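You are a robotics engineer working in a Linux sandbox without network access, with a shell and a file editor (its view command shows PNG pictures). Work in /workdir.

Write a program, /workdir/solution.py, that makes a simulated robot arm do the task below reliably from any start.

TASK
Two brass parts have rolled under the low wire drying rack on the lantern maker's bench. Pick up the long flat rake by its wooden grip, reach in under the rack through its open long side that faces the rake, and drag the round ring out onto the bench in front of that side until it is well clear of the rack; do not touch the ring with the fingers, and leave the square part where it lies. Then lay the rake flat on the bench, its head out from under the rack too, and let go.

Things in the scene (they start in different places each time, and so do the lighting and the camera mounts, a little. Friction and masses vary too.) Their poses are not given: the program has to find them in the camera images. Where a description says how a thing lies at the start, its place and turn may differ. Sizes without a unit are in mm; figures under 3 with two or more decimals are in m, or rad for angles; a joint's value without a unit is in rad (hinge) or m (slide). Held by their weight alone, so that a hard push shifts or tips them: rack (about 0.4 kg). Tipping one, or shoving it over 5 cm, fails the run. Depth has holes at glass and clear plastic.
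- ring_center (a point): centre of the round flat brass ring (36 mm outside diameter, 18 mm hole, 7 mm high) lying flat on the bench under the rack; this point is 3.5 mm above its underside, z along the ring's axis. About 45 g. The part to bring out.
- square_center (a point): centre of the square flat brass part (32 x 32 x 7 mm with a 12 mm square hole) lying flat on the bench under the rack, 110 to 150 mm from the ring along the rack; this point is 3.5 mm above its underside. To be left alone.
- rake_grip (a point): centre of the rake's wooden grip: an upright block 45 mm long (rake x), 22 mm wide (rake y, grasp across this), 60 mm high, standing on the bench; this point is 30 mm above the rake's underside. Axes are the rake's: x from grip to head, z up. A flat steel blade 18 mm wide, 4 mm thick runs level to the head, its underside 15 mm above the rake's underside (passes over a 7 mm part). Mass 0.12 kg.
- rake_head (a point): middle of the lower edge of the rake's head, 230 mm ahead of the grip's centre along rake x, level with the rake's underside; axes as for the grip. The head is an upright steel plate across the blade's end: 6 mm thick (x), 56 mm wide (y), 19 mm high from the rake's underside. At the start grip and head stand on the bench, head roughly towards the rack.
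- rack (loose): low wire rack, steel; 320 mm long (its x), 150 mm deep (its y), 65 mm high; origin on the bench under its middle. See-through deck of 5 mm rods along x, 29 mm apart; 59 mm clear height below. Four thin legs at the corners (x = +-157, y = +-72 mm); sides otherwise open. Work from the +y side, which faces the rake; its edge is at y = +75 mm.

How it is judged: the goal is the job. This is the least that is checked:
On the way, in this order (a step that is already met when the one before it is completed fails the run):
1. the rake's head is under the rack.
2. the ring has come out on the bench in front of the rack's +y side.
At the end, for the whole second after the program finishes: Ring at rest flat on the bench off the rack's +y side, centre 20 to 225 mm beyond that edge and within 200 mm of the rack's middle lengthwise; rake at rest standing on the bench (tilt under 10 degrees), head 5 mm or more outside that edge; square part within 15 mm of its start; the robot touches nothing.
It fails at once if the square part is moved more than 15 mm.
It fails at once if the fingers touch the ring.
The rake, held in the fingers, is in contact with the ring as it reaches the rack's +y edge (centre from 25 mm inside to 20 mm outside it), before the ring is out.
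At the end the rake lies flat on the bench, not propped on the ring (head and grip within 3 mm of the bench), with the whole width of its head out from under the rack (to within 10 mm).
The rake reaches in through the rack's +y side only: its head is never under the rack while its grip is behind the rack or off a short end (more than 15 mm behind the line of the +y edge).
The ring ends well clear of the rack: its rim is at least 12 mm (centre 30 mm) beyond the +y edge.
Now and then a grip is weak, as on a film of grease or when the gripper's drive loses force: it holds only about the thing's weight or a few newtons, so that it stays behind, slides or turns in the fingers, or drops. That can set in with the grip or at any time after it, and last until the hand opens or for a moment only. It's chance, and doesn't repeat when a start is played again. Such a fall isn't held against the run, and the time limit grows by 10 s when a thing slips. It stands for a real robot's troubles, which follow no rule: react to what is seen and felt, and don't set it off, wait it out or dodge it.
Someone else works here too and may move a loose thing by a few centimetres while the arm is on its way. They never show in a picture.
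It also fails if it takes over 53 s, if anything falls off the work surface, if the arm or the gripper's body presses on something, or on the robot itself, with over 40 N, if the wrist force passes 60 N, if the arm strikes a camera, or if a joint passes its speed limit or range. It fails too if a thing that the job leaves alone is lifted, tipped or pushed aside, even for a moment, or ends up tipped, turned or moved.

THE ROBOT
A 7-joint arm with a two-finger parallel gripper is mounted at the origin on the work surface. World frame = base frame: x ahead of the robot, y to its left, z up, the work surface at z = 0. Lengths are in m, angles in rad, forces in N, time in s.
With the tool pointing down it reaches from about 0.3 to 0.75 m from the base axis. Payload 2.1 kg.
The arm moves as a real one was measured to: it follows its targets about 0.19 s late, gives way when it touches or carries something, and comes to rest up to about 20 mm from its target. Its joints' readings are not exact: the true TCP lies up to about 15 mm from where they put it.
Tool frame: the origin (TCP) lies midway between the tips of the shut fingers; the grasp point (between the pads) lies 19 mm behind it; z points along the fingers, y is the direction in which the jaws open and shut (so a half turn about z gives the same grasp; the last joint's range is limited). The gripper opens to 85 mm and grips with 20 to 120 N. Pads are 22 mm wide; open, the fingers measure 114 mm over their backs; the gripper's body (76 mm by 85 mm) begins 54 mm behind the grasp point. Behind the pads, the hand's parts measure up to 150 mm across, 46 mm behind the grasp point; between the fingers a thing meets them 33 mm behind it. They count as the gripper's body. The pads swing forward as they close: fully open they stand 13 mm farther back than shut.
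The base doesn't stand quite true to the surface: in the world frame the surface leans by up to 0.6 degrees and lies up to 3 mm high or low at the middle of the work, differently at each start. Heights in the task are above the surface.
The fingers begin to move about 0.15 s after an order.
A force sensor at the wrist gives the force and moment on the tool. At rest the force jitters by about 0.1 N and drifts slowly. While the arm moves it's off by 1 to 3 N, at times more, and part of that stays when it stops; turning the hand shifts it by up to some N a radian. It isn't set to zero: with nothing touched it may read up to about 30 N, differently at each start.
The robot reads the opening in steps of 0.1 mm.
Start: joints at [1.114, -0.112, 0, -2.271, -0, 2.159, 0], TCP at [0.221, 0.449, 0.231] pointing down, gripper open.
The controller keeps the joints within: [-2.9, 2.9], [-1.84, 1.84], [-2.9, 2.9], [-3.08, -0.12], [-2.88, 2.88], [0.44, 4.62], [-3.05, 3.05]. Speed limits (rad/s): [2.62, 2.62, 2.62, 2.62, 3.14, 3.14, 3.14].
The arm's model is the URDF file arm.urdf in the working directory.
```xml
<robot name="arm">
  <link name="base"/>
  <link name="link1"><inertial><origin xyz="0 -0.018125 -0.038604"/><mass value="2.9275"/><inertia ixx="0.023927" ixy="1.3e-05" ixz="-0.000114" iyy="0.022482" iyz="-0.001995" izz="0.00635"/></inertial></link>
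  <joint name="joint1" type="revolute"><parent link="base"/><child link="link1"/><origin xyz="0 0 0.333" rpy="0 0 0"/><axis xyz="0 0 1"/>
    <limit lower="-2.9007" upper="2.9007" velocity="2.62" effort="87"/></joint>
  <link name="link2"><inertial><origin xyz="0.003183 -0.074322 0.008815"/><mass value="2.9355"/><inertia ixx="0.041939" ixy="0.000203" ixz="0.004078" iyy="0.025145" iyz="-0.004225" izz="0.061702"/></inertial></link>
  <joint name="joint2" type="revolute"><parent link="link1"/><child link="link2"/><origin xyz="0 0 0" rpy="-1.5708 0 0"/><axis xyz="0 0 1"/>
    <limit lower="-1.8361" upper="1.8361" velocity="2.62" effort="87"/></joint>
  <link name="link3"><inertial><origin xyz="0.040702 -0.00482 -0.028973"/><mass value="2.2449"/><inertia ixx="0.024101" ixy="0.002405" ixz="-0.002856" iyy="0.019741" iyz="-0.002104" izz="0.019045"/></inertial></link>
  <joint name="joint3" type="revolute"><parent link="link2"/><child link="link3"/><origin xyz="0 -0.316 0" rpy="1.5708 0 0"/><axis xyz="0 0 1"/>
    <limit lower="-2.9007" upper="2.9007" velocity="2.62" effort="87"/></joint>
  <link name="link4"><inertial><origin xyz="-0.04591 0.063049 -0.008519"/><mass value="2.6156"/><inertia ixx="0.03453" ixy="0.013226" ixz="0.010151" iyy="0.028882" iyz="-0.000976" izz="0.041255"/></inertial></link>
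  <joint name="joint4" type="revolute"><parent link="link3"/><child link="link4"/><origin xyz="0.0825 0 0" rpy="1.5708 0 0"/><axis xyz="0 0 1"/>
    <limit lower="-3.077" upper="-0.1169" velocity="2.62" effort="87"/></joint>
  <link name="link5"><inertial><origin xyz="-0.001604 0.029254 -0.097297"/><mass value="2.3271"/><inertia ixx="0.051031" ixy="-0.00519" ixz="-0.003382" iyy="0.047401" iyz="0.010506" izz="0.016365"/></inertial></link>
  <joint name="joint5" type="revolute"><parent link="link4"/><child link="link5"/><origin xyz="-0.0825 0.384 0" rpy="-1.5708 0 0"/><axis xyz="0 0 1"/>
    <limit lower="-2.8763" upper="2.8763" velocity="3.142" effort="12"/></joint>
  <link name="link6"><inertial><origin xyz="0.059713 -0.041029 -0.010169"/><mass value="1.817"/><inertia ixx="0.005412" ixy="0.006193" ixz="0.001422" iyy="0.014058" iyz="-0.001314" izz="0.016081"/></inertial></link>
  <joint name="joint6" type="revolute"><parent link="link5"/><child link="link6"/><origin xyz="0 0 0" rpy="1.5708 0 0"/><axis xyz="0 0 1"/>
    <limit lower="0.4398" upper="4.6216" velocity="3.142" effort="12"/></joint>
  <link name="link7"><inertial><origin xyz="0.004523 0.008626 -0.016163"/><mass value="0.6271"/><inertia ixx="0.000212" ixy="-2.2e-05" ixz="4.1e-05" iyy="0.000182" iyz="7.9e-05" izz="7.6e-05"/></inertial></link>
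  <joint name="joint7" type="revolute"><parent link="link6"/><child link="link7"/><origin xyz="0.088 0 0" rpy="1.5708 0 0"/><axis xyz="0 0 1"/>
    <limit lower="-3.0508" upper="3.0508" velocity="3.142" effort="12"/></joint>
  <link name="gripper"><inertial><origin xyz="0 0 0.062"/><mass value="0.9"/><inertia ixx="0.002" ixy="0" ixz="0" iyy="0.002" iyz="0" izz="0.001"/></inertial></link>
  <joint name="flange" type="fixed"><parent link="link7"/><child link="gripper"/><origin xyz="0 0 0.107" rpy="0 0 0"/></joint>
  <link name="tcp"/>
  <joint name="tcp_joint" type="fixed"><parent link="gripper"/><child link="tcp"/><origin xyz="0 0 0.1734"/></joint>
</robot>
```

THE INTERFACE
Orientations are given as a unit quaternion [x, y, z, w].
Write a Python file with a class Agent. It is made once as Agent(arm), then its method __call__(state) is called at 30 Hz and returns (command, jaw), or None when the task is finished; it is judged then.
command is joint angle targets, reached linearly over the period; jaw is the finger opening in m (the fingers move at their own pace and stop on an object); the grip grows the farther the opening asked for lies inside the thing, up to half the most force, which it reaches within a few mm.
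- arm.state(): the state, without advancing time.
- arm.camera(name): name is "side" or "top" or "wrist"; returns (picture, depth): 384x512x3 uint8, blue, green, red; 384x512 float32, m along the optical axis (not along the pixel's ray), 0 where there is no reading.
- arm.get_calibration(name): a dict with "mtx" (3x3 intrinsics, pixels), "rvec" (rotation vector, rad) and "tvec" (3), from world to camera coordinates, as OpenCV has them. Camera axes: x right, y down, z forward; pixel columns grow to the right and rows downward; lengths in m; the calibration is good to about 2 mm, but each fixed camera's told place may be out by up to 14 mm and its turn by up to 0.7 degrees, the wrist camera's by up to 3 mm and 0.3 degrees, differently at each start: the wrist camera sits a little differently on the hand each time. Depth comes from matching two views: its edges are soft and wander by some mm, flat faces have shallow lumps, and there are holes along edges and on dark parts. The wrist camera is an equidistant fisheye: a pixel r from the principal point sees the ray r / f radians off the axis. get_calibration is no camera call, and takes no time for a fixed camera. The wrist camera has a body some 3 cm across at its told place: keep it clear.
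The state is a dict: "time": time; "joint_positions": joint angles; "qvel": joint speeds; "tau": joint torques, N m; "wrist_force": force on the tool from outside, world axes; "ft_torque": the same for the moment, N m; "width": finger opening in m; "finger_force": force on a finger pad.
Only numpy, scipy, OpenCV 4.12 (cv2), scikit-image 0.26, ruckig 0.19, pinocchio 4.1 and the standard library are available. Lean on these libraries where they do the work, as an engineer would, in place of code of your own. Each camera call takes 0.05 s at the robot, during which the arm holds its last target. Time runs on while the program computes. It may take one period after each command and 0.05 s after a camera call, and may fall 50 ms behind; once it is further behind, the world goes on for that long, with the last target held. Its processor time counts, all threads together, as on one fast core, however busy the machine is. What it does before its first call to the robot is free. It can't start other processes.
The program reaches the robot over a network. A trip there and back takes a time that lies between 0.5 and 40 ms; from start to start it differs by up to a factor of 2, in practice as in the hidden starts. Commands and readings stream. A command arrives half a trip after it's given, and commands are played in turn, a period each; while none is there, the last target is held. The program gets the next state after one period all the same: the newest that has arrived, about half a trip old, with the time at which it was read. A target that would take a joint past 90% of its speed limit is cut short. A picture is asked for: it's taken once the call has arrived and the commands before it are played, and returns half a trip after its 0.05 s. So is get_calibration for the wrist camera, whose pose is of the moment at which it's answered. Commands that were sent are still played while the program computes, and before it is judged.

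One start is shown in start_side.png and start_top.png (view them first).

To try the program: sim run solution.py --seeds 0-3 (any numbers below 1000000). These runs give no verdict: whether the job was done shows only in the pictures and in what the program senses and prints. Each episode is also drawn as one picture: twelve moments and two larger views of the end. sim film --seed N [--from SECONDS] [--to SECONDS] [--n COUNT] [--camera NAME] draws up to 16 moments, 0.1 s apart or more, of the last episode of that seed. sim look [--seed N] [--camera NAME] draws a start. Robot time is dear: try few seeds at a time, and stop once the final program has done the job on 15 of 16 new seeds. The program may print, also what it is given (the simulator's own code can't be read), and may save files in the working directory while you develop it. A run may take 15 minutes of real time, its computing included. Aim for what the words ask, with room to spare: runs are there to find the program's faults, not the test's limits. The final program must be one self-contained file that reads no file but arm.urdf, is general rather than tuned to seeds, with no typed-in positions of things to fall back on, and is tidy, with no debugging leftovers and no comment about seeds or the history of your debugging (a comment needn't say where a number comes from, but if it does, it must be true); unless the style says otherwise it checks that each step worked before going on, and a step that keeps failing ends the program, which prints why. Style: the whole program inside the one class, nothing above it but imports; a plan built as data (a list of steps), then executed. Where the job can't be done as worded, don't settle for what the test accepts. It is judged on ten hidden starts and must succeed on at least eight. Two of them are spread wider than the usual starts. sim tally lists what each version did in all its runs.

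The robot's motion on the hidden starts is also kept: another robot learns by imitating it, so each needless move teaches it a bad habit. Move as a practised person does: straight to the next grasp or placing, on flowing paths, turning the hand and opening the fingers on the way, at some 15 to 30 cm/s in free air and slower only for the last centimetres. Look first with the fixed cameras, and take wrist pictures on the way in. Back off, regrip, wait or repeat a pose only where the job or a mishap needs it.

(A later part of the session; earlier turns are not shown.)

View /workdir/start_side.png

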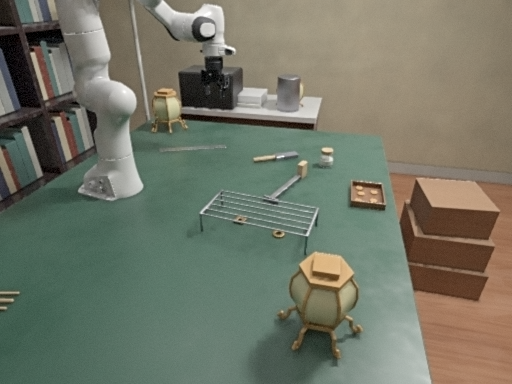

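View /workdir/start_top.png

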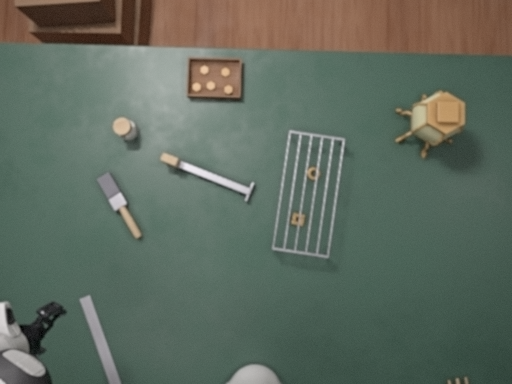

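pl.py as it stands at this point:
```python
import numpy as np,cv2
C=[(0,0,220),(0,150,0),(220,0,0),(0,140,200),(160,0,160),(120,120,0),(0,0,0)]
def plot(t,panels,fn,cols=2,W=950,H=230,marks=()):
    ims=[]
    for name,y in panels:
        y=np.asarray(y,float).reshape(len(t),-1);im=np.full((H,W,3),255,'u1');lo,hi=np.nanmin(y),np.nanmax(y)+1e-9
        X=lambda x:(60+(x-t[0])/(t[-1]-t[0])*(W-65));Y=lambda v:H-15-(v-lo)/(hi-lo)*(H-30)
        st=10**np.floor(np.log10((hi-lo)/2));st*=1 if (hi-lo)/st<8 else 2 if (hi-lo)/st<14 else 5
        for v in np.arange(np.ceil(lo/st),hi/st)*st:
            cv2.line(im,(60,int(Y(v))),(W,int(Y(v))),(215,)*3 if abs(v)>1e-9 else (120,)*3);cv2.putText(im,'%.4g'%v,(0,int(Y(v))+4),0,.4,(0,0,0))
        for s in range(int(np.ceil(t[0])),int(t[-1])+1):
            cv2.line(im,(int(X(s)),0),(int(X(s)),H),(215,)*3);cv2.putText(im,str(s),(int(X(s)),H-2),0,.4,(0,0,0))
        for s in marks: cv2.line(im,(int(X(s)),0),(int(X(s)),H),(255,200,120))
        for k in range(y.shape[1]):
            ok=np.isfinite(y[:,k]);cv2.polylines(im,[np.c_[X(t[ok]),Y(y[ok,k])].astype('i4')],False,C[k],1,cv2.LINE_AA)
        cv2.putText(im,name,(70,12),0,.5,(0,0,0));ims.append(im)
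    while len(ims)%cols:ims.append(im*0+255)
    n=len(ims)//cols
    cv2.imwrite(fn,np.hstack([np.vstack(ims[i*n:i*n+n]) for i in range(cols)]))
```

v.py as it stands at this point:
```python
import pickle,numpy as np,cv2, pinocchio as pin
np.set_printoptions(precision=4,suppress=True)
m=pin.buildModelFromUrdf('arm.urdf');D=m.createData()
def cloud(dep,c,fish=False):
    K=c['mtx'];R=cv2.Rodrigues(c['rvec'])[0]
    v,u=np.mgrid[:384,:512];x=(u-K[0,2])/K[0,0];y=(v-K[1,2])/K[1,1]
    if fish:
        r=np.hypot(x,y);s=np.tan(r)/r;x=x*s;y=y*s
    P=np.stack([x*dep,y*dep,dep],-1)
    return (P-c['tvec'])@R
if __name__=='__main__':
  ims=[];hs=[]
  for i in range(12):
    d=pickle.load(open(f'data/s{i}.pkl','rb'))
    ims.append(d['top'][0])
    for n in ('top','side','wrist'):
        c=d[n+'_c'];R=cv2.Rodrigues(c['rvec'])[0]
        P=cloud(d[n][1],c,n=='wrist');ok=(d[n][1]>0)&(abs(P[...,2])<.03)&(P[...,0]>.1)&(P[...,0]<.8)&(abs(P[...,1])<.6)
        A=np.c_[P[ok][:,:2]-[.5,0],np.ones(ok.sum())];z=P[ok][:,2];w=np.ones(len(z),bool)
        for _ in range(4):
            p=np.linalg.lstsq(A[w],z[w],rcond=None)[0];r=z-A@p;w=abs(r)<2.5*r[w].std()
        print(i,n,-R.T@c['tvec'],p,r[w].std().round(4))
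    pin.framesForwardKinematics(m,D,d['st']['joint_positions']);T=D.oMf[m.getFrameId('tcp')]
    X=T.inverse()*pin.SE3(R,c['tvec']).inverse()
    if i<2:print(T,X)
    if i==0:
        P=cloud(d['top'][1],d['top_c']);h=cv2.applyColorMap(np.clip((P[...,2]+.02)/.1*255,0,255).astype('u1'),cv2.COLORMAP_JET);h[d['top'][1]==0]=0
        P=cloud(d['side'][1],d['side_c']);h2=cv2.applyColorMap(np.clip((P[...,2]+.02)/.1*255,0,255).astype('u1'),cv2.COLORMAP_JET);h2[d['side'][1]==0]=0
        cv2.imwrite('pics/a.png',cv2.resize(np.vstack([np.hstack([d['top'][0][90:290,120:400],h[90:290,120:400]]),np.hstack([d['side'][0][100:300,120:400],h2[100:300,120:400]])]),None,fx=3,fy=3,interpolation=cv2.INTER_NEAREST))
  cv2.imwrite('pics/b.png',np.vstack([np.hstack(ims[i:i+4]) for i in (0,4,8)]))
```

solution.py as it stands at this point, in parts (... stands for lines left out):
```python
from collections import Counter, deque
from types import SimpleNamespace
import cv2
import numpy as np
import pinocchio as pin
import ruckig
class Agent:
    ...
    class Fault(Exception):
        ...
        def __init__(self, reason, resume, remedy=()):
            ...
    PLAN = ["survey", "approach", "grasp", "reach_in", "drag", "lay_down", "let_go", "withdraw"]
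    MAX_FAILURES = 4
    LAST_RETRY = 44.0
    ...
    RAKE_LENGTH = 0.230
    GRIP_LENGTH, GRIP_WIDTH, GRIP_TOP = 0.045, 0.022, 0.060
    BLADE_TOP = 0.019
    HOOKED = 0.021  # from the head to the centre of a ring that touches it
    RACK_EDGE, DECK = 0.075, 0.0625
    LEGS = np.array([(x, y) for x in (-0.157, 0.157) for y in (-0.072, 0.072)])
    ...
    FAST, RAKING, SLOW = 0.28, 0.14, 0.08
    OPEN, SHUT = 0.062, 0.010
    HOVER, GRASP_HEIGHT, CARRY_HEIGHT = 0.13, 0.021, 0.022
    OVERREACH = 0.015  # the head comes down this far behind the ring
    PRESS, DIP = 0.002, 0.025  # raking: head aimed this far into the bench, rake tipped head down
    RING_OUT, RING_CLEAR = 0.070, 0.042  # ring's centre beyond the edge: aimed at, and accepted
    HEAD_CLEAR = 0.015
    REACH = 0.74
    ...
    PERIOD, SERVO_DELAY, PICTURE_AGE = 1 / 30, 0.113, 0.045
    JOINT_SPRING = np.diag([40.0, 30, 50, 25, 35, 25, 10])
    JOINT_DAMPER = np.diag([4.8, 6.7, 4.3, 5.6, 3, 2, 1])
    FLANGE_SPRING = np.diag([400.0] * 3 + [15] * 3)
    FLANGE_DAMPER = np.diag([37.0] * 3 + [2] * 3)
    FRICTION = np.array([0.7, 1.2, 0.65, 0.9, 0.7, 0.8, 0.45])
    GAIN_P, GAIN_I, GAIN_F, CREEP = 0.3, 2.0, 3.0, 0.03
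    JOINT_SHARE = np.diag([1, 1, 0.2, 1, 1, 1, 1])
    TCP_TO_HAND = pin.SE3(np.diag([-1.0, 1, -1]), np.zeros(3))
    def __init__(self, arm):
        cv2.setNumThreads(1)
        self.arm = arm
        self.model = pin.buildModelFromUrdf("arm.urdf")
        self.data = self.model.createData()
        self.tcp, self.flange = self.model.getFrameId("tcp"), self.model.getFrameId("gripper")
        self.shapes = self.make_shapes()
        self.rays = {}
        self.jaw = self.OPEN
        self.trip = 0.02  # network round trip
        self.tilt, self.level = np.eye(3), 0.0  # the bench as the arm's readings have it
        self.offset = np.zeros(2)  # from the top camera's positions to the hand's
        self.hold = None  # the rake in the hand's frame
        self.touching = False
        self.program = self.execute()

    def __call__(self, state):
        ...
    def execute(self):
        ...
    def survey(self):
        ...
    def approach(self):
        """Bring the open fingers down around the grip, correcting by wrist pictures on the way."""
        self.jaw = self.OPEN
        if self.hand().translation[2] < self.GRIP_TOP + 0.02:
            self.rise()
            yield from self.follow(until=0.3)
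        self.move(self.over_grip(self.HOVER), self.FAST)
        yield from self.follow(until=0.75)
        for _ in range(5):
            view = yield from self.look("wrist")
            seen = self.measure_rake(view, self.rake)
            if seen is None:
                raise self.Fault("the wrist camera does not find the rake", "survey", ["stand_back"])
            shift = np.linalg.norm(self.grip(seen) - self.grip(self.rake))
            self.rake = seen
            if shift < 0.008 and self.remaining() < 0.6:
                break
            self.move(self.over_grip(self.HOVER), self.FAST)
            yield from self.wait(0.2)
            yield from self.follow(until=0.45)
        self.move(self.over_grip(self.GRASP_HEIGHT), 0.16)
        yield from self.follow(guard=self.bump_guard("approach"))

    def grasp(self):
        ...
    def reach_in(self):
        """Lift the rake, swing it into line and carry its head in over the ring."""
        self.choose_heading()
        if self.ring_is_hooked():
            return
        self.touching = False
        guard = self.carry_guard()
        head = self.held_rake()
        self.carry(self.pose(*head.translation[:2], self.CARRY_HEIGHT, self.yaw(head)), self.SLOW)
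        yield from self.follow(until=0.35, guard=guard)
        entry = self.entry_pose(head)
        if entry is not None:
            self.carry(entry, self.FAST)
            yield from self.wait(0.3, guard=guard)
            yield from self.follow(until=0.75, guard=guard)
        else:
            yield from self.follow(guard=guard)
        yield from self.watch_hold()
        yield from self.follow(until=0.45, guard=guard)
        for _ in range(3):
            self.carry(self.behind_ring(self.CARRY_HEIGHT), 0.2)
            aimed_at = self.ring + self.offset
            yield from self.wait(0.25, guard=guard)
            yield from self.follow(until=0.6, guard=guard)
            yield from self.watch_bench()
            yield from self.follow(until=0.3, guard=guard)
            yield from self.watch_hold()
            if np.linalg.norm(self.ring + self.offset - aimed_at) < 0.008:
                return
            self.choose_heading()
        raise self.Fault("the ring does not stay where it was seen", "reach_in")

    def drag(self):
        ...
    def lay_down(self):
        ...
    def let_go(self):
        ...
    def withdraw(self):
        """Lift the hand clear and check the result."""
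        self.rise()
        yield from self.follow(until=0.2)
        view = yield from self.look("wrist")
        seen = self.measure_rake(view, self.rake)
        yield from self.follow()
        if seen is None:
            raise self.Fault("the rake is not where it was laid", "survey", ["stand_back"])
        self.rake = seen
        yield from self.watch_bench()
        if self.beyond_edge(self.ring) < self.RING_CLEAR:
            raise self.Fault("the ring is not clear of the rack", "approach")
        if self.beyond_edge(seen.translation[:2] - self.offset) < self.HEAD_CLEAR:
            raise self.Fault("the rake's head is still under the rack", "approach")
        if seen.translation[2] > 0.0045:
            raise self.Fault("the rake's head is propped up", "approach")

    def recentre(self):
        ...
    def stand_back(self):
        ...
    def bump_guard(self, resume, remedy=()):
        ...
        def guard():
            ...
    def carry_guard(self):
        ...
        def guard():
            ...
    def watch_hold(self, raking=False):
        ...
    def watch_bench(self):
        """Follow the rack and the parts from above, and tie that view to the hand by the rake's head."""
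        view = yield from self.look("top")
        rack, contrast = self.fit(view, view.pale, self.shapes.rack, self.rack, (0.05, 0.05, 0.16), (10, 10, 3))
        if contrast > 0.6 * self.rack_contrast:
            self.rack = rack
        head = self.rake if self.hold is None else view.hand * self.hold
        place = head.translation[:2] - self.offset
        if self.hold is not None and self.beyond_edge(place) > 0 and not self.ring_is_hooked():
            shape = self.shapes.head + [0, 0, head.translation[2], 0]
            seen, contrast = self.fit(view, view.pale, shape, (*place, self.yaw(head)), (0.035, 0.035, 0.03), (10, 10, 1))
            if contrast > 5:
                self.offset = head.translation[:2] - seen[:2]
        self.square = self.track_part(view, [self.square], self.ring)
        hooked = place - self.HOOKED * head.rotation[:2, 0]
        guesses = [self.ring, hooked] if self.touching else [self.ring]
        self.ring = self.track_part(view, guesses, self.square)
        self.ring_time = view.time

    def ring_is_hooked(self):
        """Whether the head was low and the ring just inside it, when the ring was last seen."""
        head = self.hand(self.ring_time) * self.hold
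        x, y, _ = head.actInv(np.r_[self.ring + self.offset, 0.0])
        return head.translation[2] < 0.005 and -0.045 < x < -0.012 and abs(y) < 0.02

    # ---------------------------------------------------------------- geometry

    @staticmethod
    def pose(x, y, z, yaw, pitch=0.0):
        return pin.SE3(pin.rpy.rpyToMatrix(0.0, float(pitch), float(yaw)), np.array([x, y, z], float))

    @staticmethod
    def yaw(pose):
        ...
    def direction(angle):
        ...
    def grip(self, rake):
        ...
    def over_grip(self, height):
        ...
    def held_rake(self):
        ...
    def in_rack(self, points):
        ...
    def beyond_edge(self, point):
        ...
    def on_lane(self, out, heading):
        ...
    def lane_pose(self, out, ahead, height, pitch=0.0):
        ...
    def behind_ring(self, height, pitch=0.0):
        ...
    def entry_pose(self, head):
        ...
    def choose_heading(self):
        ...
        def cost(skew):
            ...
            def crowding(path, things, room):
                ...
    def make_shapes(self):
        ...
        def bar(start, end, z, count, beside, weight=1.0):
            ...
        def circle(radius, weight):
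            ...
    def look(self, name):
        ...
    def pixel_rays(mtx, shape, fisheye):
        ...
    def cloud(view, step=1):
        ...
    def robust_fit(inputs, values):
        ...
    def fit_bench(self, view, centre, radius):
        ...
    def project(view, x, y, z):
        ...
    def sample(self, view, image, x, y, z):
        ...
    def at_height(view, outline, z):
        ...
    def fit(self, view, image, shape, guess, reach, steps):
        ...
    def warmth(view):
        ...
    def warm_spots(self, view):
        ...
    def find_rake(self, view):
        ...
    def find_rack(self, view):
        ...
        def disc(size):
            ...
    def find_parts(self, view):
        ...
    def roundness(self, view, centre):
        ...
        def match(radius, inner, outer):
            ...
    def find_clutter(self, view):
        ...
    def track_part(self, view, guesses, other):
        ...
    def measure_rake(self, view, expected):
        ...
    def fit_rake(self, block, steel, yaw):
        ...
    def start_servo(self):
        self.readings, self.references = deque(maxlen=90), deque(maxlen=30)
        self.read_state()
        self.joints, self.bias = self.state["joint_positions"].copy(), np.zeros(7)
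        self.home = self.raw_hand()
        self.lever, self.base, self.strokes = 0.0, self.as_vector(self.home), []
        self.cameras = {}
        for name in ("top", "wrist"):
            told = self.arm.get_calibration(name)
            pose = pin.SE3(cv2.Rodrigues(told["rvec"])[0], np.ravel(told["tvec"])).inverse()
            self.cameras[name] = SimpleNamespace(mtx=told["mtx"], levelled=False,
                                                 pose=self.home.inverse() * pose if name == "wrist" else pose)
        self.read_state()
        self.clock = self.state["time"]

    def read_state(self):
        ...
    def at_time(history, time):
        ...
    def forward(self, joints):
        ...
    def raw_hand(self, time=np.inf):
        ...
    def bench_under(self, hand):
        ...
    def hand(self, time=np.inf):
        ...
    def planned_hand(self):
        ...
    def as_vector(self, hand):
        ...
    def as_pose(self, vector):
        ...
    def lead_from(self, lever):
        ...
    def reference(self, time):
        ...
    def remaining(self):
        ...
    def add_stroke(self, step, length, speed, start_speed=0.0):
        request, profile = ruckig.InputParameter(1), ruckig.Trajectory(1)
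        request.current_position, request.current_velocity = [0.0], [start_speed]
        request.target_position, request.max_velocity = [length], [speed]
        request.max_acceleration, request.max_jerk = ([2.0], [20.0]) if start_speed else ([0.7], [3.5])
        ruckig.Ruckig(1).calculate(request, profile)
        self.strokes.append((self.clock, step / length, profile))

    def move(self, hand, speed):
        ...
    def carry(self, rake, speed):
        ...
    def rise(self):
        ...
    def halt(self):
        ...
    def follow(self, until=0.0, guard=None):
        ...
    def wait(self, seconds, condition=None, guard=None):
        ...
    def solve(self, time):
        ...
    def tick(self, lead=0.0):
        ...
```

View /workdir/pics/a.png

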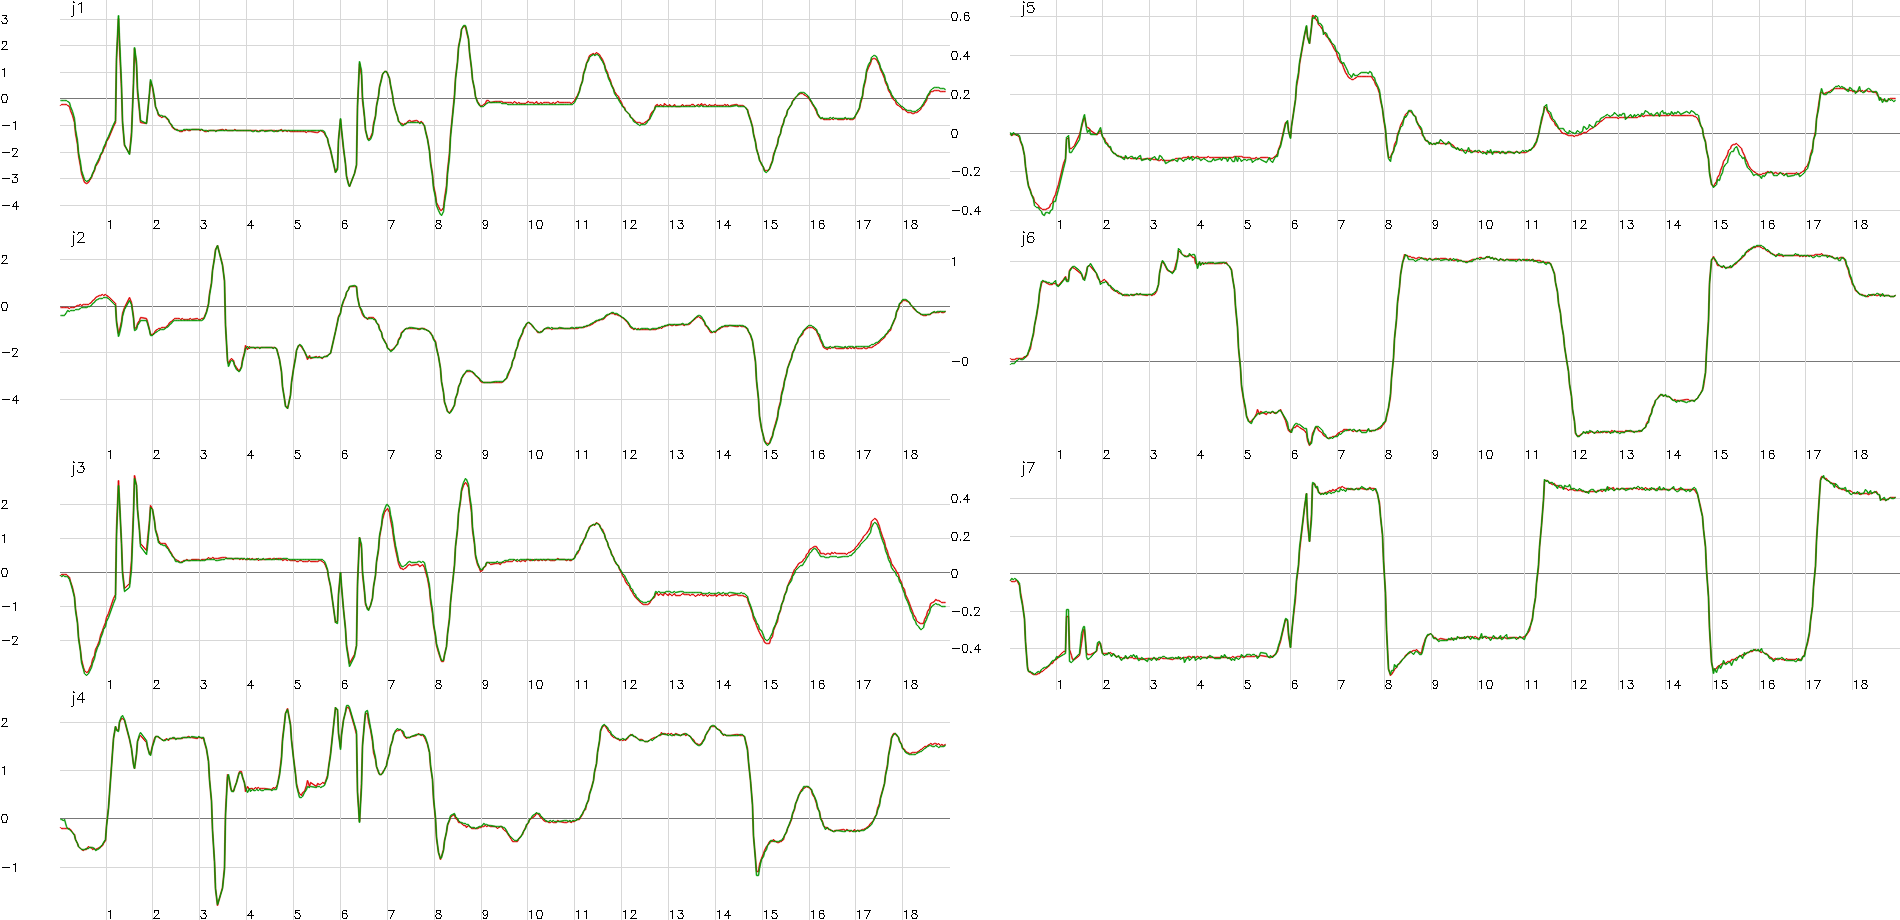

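```bash
cd /workdir; python - <<'E'
s=open('solution.py').read()
s=s.replace("""        self.lever, self.base, self.strokes = 0.0, self.as_vector(self.home), []
""","""        self.base, self.strokes = self.as_vector(self.home), []
""").replace("""        self.touching = False
        self.program""","""        self.lever = 0.0
        self.touching = False
        self.program""").replace("""        self.strokes.append((self.clock,""","""        self.clock = max(self.clock, self.arm.state()["time"])
        self.strokes.append((self.clock,""")
open('solution.py','w').write(s)
E
OMP_NUM_THREADS=1 python mock.py
```

```text
{'GAIN_P': 0, 'GAIN_I': 1, 'GAIN_F': 0, 'CREEP': 0.02} [1.18 1.14 1.35 0.98 1.25 1.43 2.93 2.95 3.49]
{'GAIN_P': 0, 'GAIN_I': 1, 'GAIN_F': 2, 'CREEP': 0.03} [1.14 1.24 1.31 0.97 1.35 1.32 3.01 3.14 3.14]
{'GAIN_P': 0, 'GAIN_I': 1, 'GAIN_F': 3, 'CREEP': 0.015} [1.   0.87 1.15 0.98 0.96 1.3  2.83 2.51 2.92]
{'GAIN_P': 0, 'GAIN_I': 1, 'GAIN_F': 1.5, 'CREEP': 0.01} [1.   0.79 1.18 0.95 0.88 1.34 2.71 2.11 3.1 ]
{'GAIN_P': 0, 'GAIN_I': 2, 'GAIN_F': 0, 'CREEP': 0.02} [1.7  1.05 1.63 1.17 1.19 1.85 3.49 3.3  4.87]
{'GAIN_P': 0, 'GAIN_I': 2, 'GAIN_F': 2, 'CREEP': 0.03} [1.41 1.2  1.53 1.04 1.32 1.67 3.25 3.7  4.  ]
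{'GAIN_P': 0, 'GAIN_I': 2, 'GAIN_F': 3, 'CREEP': 0.015} [1.2  0.83 1.35 0.99 0.94 1.63 2.85 2.97 3.65]
{'GAIN_P': 0, 'GAIN_I': 2, 'GAIN_F': 1.5, 'CREEP': 0.01} [1.22 0.78 1.41 0.96 0.89 1.73 2.81 2.42 4.06]
{'GAIN_P': 0.4, 'GAIN_I': 1, 'GAIN_F': 0, 'CREEP': 0.02} [0.89 0.97 1.23 0.8  1.04 1.27 2.59 2.52 3.05]
{'GAIN_P': 0.4, 'GAIN_I': 1, 'GAIN_F': 2, 'CREEP': 0.03} [0.9  1.04 1.14 0.83 1.11 1.1  2.68 2.72 2.62]
{'GAIN_P': 0.4, 'GAIN_I': 1, 'GAIN_F': 3, 'CREEP': 0.015} [0.79 0.71 1.01 0.79 0.76 1.1  2.45 2.01 2.71]
{'GAIN_P': 0.4, 'GAIN_I': 1, 'GAIN_F': 1.5, 'CREEP': 0.01} [0.81 0.66 1.01 0.78 0.72 1.13 2.38 1.8  2.71]
{'GAIN_P': 0.4, 'GAIN_I': 2, 'GAIN_F': 0, 'CREEP': 0.02} [1.07 0.95 1.28 0.82 1.02 1.4  2.75 2.86 3.79]
{'GAIN_P': 0.4, 'GAIN_I': 2, 'GAIN_F': 2, 'CREEP': 0.03} [1.08 1.08 1.19 0.9  1.16 1.24 2.81 3.33 2.95]
{'GAIN_P': 0.4, 'GAIN_I': 2, 'GAIN_F': 3, 'CREEP': 0.015} [0.93 0.71 1.08 0.83 0.78 1.28 2.53 2.2  3.19]
{'GAIN_P': 0.4, 'GAIN_I': 2, 'GAIN_F': 1.5, 'CREEP': 0.01} [0.95 0.66 1.09 0.81 0.72 1.3  2.5  2.   3.12]
```

```bash
cd /workdir; sed -i 's/GAIN_P, GAIN_I, GAIN_F, CREEP = .*/GAIN_P, GAIN_I, GAIN_F, CREEP = 0.4, 1.2, 2.5, 0.015/' solution.py
cat > wrap.txt <<'E'

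import pickle, time as _t, traceback
Base = Agent
class Agent(Base):
    def __init__(s, arm):
        s.L=[];s.E=[];s.V=[]
        class A:
            state=staticmethod(arm.state);get_calibration=staticmethod(arm.get_calibration)
            def camera(_,n):
                r=arm.camera(n);s.raw=r;return r
        super().__init__(A())
        for n in Base.PLAN+['recentre','stand_back']: setattr(s,n,s.wr(n,getattr(s,n)))
    def note(s,*a): s.E.append('%.2f '%s.state['time']+' '.join(str(np.round(x,1)) if not isinstance(x,str) else x for x in a))
    def wr(s,n,f):
        def g():
            s.note('STEP',n); yield from f()
        return g
    def look(s,n):
        v=yield from super().look(n);s.V.append((n,v.time,s.raw,v.pose.homogeneous,v.hand.homogeneous,v.mtx));return v
    def measure_rake(s,v,e):
        r=super().measure_rake(v,e)
        if r is None: s.note('  rake None')
        else:
            h=v.hand.inverse()*r
            s.note('  rake head',r.translation*1e3,'grip',s.grip(r)*1e3,'yaw',np.degrees(s.yaw(r)),'inhand head',h.translation*1e3,'grip',s.grip(h)*1e3,'level',s.level*1e3,s.tilt[:2,2]*1e3)
        return r
    def watch_bench(s):
        yield from super().watch_bench()
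        h=s.rake if s.hold is None else s.hand(s.ring_time)*s.hold
        s.note('  top rack',s.rack*1e3,'ring',s.in_rack(s.ring)*1e3,'sq',s.in_rack(s.square)*1e3,'off',s.offset*1e3,'ring in head',h.actInv(np.r_[s.ring+s.offset,0])*1e3)
    def choose_heading(s):
        super().choose_heading();s.note('  skew',np.degrees(s.heading-s.rack[2]+np.pi/2))
    def __call__(s,st):
        try: c=super().__call__(st)
        except Exception: traceback.print_exc();print(traceback.format_exc());c=None
        if c is None:
            fn='data/r_%d.pkl'%(_t.time_ns()%10**12);pickle.dump((s.L,s.E,s.V),open(fn,'wb'));print(fn,'t=%.1f'%st['time']);return None
        s.L.append((s.state,c,s.clock,s.joints,s.bias,s.tilt,s.level,None if s.hold is None else s.hold.homogeneous))
        return c
E
cat > go.sh <<'E'
#!/bin/bash
cat solution.py wrap.txt $2 > dev.py
sim run dev.py --seeds $1 > o.txt
python - <<'P'
import re,os
s=None
for l in open('o.txt'):
    m=re.match(r'seed (\d+):',l)
    if m:s=m[1]
    m=re.search(r'data/r_\d+.pkl',l)
    if m:os.rename(m[0],f'data/run{s}.pkl')
P
cat o.txt
E
chmod +x go.sh
cat > show.py <<'E'
import sys,pickle,numpy as np,pinocchio as pin,cv2
from solution import Agent
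from pl import plot
a=Agent(None);L,E,V=pickle.load(open(f'data/run{sys.argv[1]}.pkl','rb'));print('\n'.join(E))
if len(sys.argv)>2:
    g=lambda k:np.array([l[0][k] for l in L]);t=g('time');q=g('joint_positions');ck=np.array([l[2] for l in L]);R=np.array([l[3] for l in L])
    qr=np.array([np.interp(t-.14,ck,R[:,j]) for j in range(7)]).T
    H=lambda q,l:(a.forward(q)*a.TCP_TO_HAND).act(np.array([l,0,0.]))
    e=np.array([H(x,0)-H(y,0) for x,y in zip(q,qr)])*1e3;eh=np.array([H(x,.23)-H(y,.23) for x,y in zip(q,qr)])*1e3
    z=[]
    for l in L:
        a.tilt,a.level=l[5],l[6];r=a.forward(l[0]['joint_positions'])*a.TCP_TO_HAND;h=a.bench_under(r).inverse()*r
        z.append([np.nan]*2 if l[7] is None else [(k:=h*pin.SE3(l[7])).translation[2]*1e3,a.grip(k)[2]*1e3])
    v=np.gradient([H(x,0) for x in q],t,axis=0)
    plot(t,[('tcp err',e),('head err',eh),('v',np.c_[v,np.linalg.norm(v,axis=1)]),('head z, grip z',z),('bias',[l[4] for l in L]),('F',g('wrist_force')-g('wrist_force')[0]),('M',g('ft_torque')-g('ft_torque')[0]),('width,ff',np.c_[g('width')*1e3,g('finger_force')]),('dt',np.r_[0,np.diff(t)]),('cmd-q',np.array([l[1][0] for l in L])-R)],'pics/a.png',marks=[float(e.split()[0]) for e in E if 'STEP' in e])
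    ims=[cv2.putText((v[2][0] if v[0]=='wrist' else cv2.resize(v[2][0][80:320,110:430],(512,384))).copy(),'%.1f'%v[1],(5,25),0,.9,(0,255,255),2) for v in V]
    while len(ims)%4:ims.append(ims[0]*0)
    cv2.imwrite('pics/b.png',np.vstack([np.hstack(ims[i:i+4]) for i in range(0,len(ims),4)]))
E
./go.sh 0; python show.py 0 p
```

```text
seed 0: ran (5.08 s, 0.11 s of it while the program computed)
  peaks (forces smoothed over 0.04 s; joint_speed as a share of its limit): {'wrist_N': 5.52, 'joint_speed': 0.38}
  printed:
    Traceback (most recent call last):
      File "/workdir/dev.py", line 813, in __call__
        try: c=super().__call__(st)
               ~~~~~~~~~~~~~~~~^^^^
      File "/workdir/dev.py", line 76, in __call__
        return next(self.program, None)
      File "/workdir/dev.py", line 86, in execute
        yield from getattr(self, step)()
      File "/workdir/dev.py", line 795, in g
        s.note('STEP',n); yield from f()
                          ^^^^^^^^^^^^^^
      File "/workdir/dev.py", line 140, in grasp
        yield from self.watch_bench()
      File "/workdir/dev.py", line 807, in watch_bench
        yield from super().watch_bench()
      File "/workdir/dev.py", line 290, in watch_bench
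        if self.hold is not None and self.beyond_edge(place) > 0 and not self.ring_is_hooked():
                                                                         ~~~~~~~~~~~~~~~~~~~^^
      File "/workdir/dev.py", line 303, in ring_is_hooked
        head = self.hand(self.ring_time) * self.hold
                         ^^^^^^^^^^^^^^
    AttributeError: 'Agent' object has no attribute 'ring_time'
    Traceback (most recent call last):
      File "/workdir/dev.py", line 813, in __call__
        try: c=super().__call__(st)
               ~~~~~~~~~~~~~~~~^^^^
      File "/workdir/dev.py", line 76, in __call__
        return next(self.program, None)
      File "/workdir/dev.py", line 86, in execute
        yield from getattr(self, step)()
      File "/workdir/dev.py", line 795, in g
        s.note('STEP',n); yield from f()
                          ^^^^^^^^^^^^^^
      File "/workdir/dev.py", line 140, in grasp
        yield from self.watch_bench()
      File "/workdir/dev.py", line 807, in watch_bench
        yield from super().watch_bench()
      File "/workdir/dev.py", line 290, in watch_bench
        if self.hold is not None and self.beyond_edge(place) > 0 and not self.ring_is_hooked():
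                                                                         ~~~~~~~~~~~~~~~~~~~^^
      File "/workdir/dev.py", line 303, in ring_is_hooked
        head = self.hand(self.ring_time) * self.hold
                         ^^^^^^^^^^^^^^
    AttributeError: 'Agent' object has no attribute 'ring_time'
    
    data/r_749359636625.pkl t=3.7
seed 0 drawn, picture: /workdir/pics/film_14_0.png
1 run
0.02 STEP survey
0.12 STEP approach
1.55   rake head [562.9  32.9  -1.6] grip [5.147e+02 2.577e+02 5.000e-01] yaw -77.9 inhand head [ 287.5  165.9 -149.8] grip [  64.6  109.3 -147.8] level 14.3 [-27.9  -3.4]
1.90   rake head [561.4  27.9  -0.7] grip [513.7 252.9  -0. ] yaw -78.0 inhand head [ 258.8   46.2 -126.2] grip [  29.5   28.3 -126.5] level 15.2 [-29.2   0.3]
3.07 STEP grasp
3.65   rake head [5.593e+02 2.770e+01 1.000e-01] grip [5.111e+02 2.525e+02 4.000e-01] yaw -77.9 inhand head [229.5  -2.1 -23.5] grip [ -0.5  -2.7 -22.6] level 13.1 [-25.9   0.5]
```

```bash
cd /workdir; python - <<'E'
s=open('solution.py').read()
a=s.index("        self.ring_time = view.time");b=s.index("    # ---------------------------------------------------------------- geometry")
s=s[:a]+"""        x, y, _ = head.actInv(np.r_[self.ring + self.offset, 0.0])
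        self.hooked = head.translation[2] < 0.005 and -0.045 < x < -0.012 and abs(y) < 0.02

"""+s[b:]
s=s.replace("self.ring_is_hooked()","self.hooked").replace("""        self.touching = False
        self.program""","""        self.touching = False  # the rake is in the fingers and on the bench
        self.hooked = False  # the head was last seen low, with the ring just inside it
        self.program""")
open('solution.py','w').write(s)
s=open('wrap.txt').read()
s=s.replace("s.hand(s.ring_time)","s.hand(s.V[-1][1])").replace("traceback.print_exc();","").replace("import pickle,","np.set_printoptions(suppress=True)\nimport pickle,")
open('wrap.txt','w').write(s)
E
./go.sh 0; python show.py 0 p
```

```text
seed 0: ran (11.59 s, 0.12 s of it while the program computed)
  peaks (forces smoothed over 0.04 s; joint_speed as a share of its limit): {'wrist_N': 3.05, 'joint_speed': 0.4}
  printed:
    Done: the ring is 73 mm clear of the rack's edge.
    data/r_772514431476.pkl t=10.1
seed 0 drawn, picture: /workdir/pics/film_15_0.png
1 run
0.02 STEP survey
0.12 STEP approach
1.52   rake head [565.   33.1  -1.5] grip [513.5 257.2   0.7] yaw -77.1 inhand head [ 287.2  167.9 -149.6] grip [  65.1  108.1 -147.6] level 14.3 [-27.8  -3.1]
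1.87   rake head [562.6  28.   -0.5] grip [512.9 252.6  -0.2] yaw -77.5 inhand head [ 259.    46.9 -125.9] grip [  29.8   27.8 -126.7] level 15.1 [-29.3   0.4]
3.03 STEP grasp
3.62   rake head [559.8  28.    0.1] grip [510.2 252.6   0. ] yaw -77.6 inhand head [229.2  -2.5 -23.2] grip [ -0.8  -2.5 -22.6] level 13.3 [-26.3  -0.1]
3.73   top rack [ 599.6 -180.3 6126.7] ring [64.5 13.6] sq [-60.2  12.4] off [ 0.9 -3.9] ring in head [227.   59.   -0.3]
3.73 STEP reach_in
3.73   skew 0.0
4.88   rake head [614.9 -15.4  19.4] grip [603.4 214.3  21.3] yaw -87.1 inhand head [229.3  -2.4 -23.2] grip [ -0.7  -2.5 -22.6] level 14.2 [-27.2   7.2]
5.83   top rack [ 599.  -180.3 6126.7] ring [65.1 13.7] sq [-59.6  12.5] off [ 0.9 -3.9] ring in head [ 39.8  -0.4 -18.6]
6.14   rake head [ 662.8 -199.1   19.4] grip [698.4  28.1  21.9] yaw -98.9 inhand head [229.3  -2.4 -23.1] grip [ -0.7  -2.5 -22.8] level 13.9 [-22.4  17.7]
6.14 STEP drag
7.45   rake head [ 667.8 -168.3   -0.1] grip [704.2  58.8   4.8] yaw -99.1 inhand head [229.3  -2.8 -22.6] grip [ -0.7  -2.4 -22.6] level 14.1 [-23.4  17.1]
7.57   top rack [ 599.  -180.3 6126.7] ring [59.9 68.5] sq [-59.6  12.5] off [ 0.9 -3.9] ring in head [-25.   -4.9  -0.4]
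7.92   rake head [ 678.3 -104.8   -0.3] grip [714.5 122.3   4.5] yaw -99.0 inhand head [229.3  -2.5 -22.7] grip [ -0.7  -2.5 -22.6] level 14.6 [-25.6  16.2]
8.17   top rack [ 599.6 -180.3 6126.7] ring [ 59.8 145.7] sq [-60.2  12.4] off [ 0.9 -3.9] ring in head [-26.6  -4.6  -0.2]
8.17 STEP lay_down
8.70 STEP let_go
9.03 STEP withdraw
10.01   rake head [684.4 -74.7  -0.5] grip [722.  152.2   0.1] yaw -99.4 inhand head [ 232.9   -0.8 -123.1] grip [   2.9    1.  -123.4] level 14.3 [-27.   17.2]
10.22   top rack [ 599.6 -180.3 6126.7] ring [ 59.4 148.3] sq [-60.2  12.4] off [ 0.9 -3.9] ring in head [-27.   -6.5   0.4]
```

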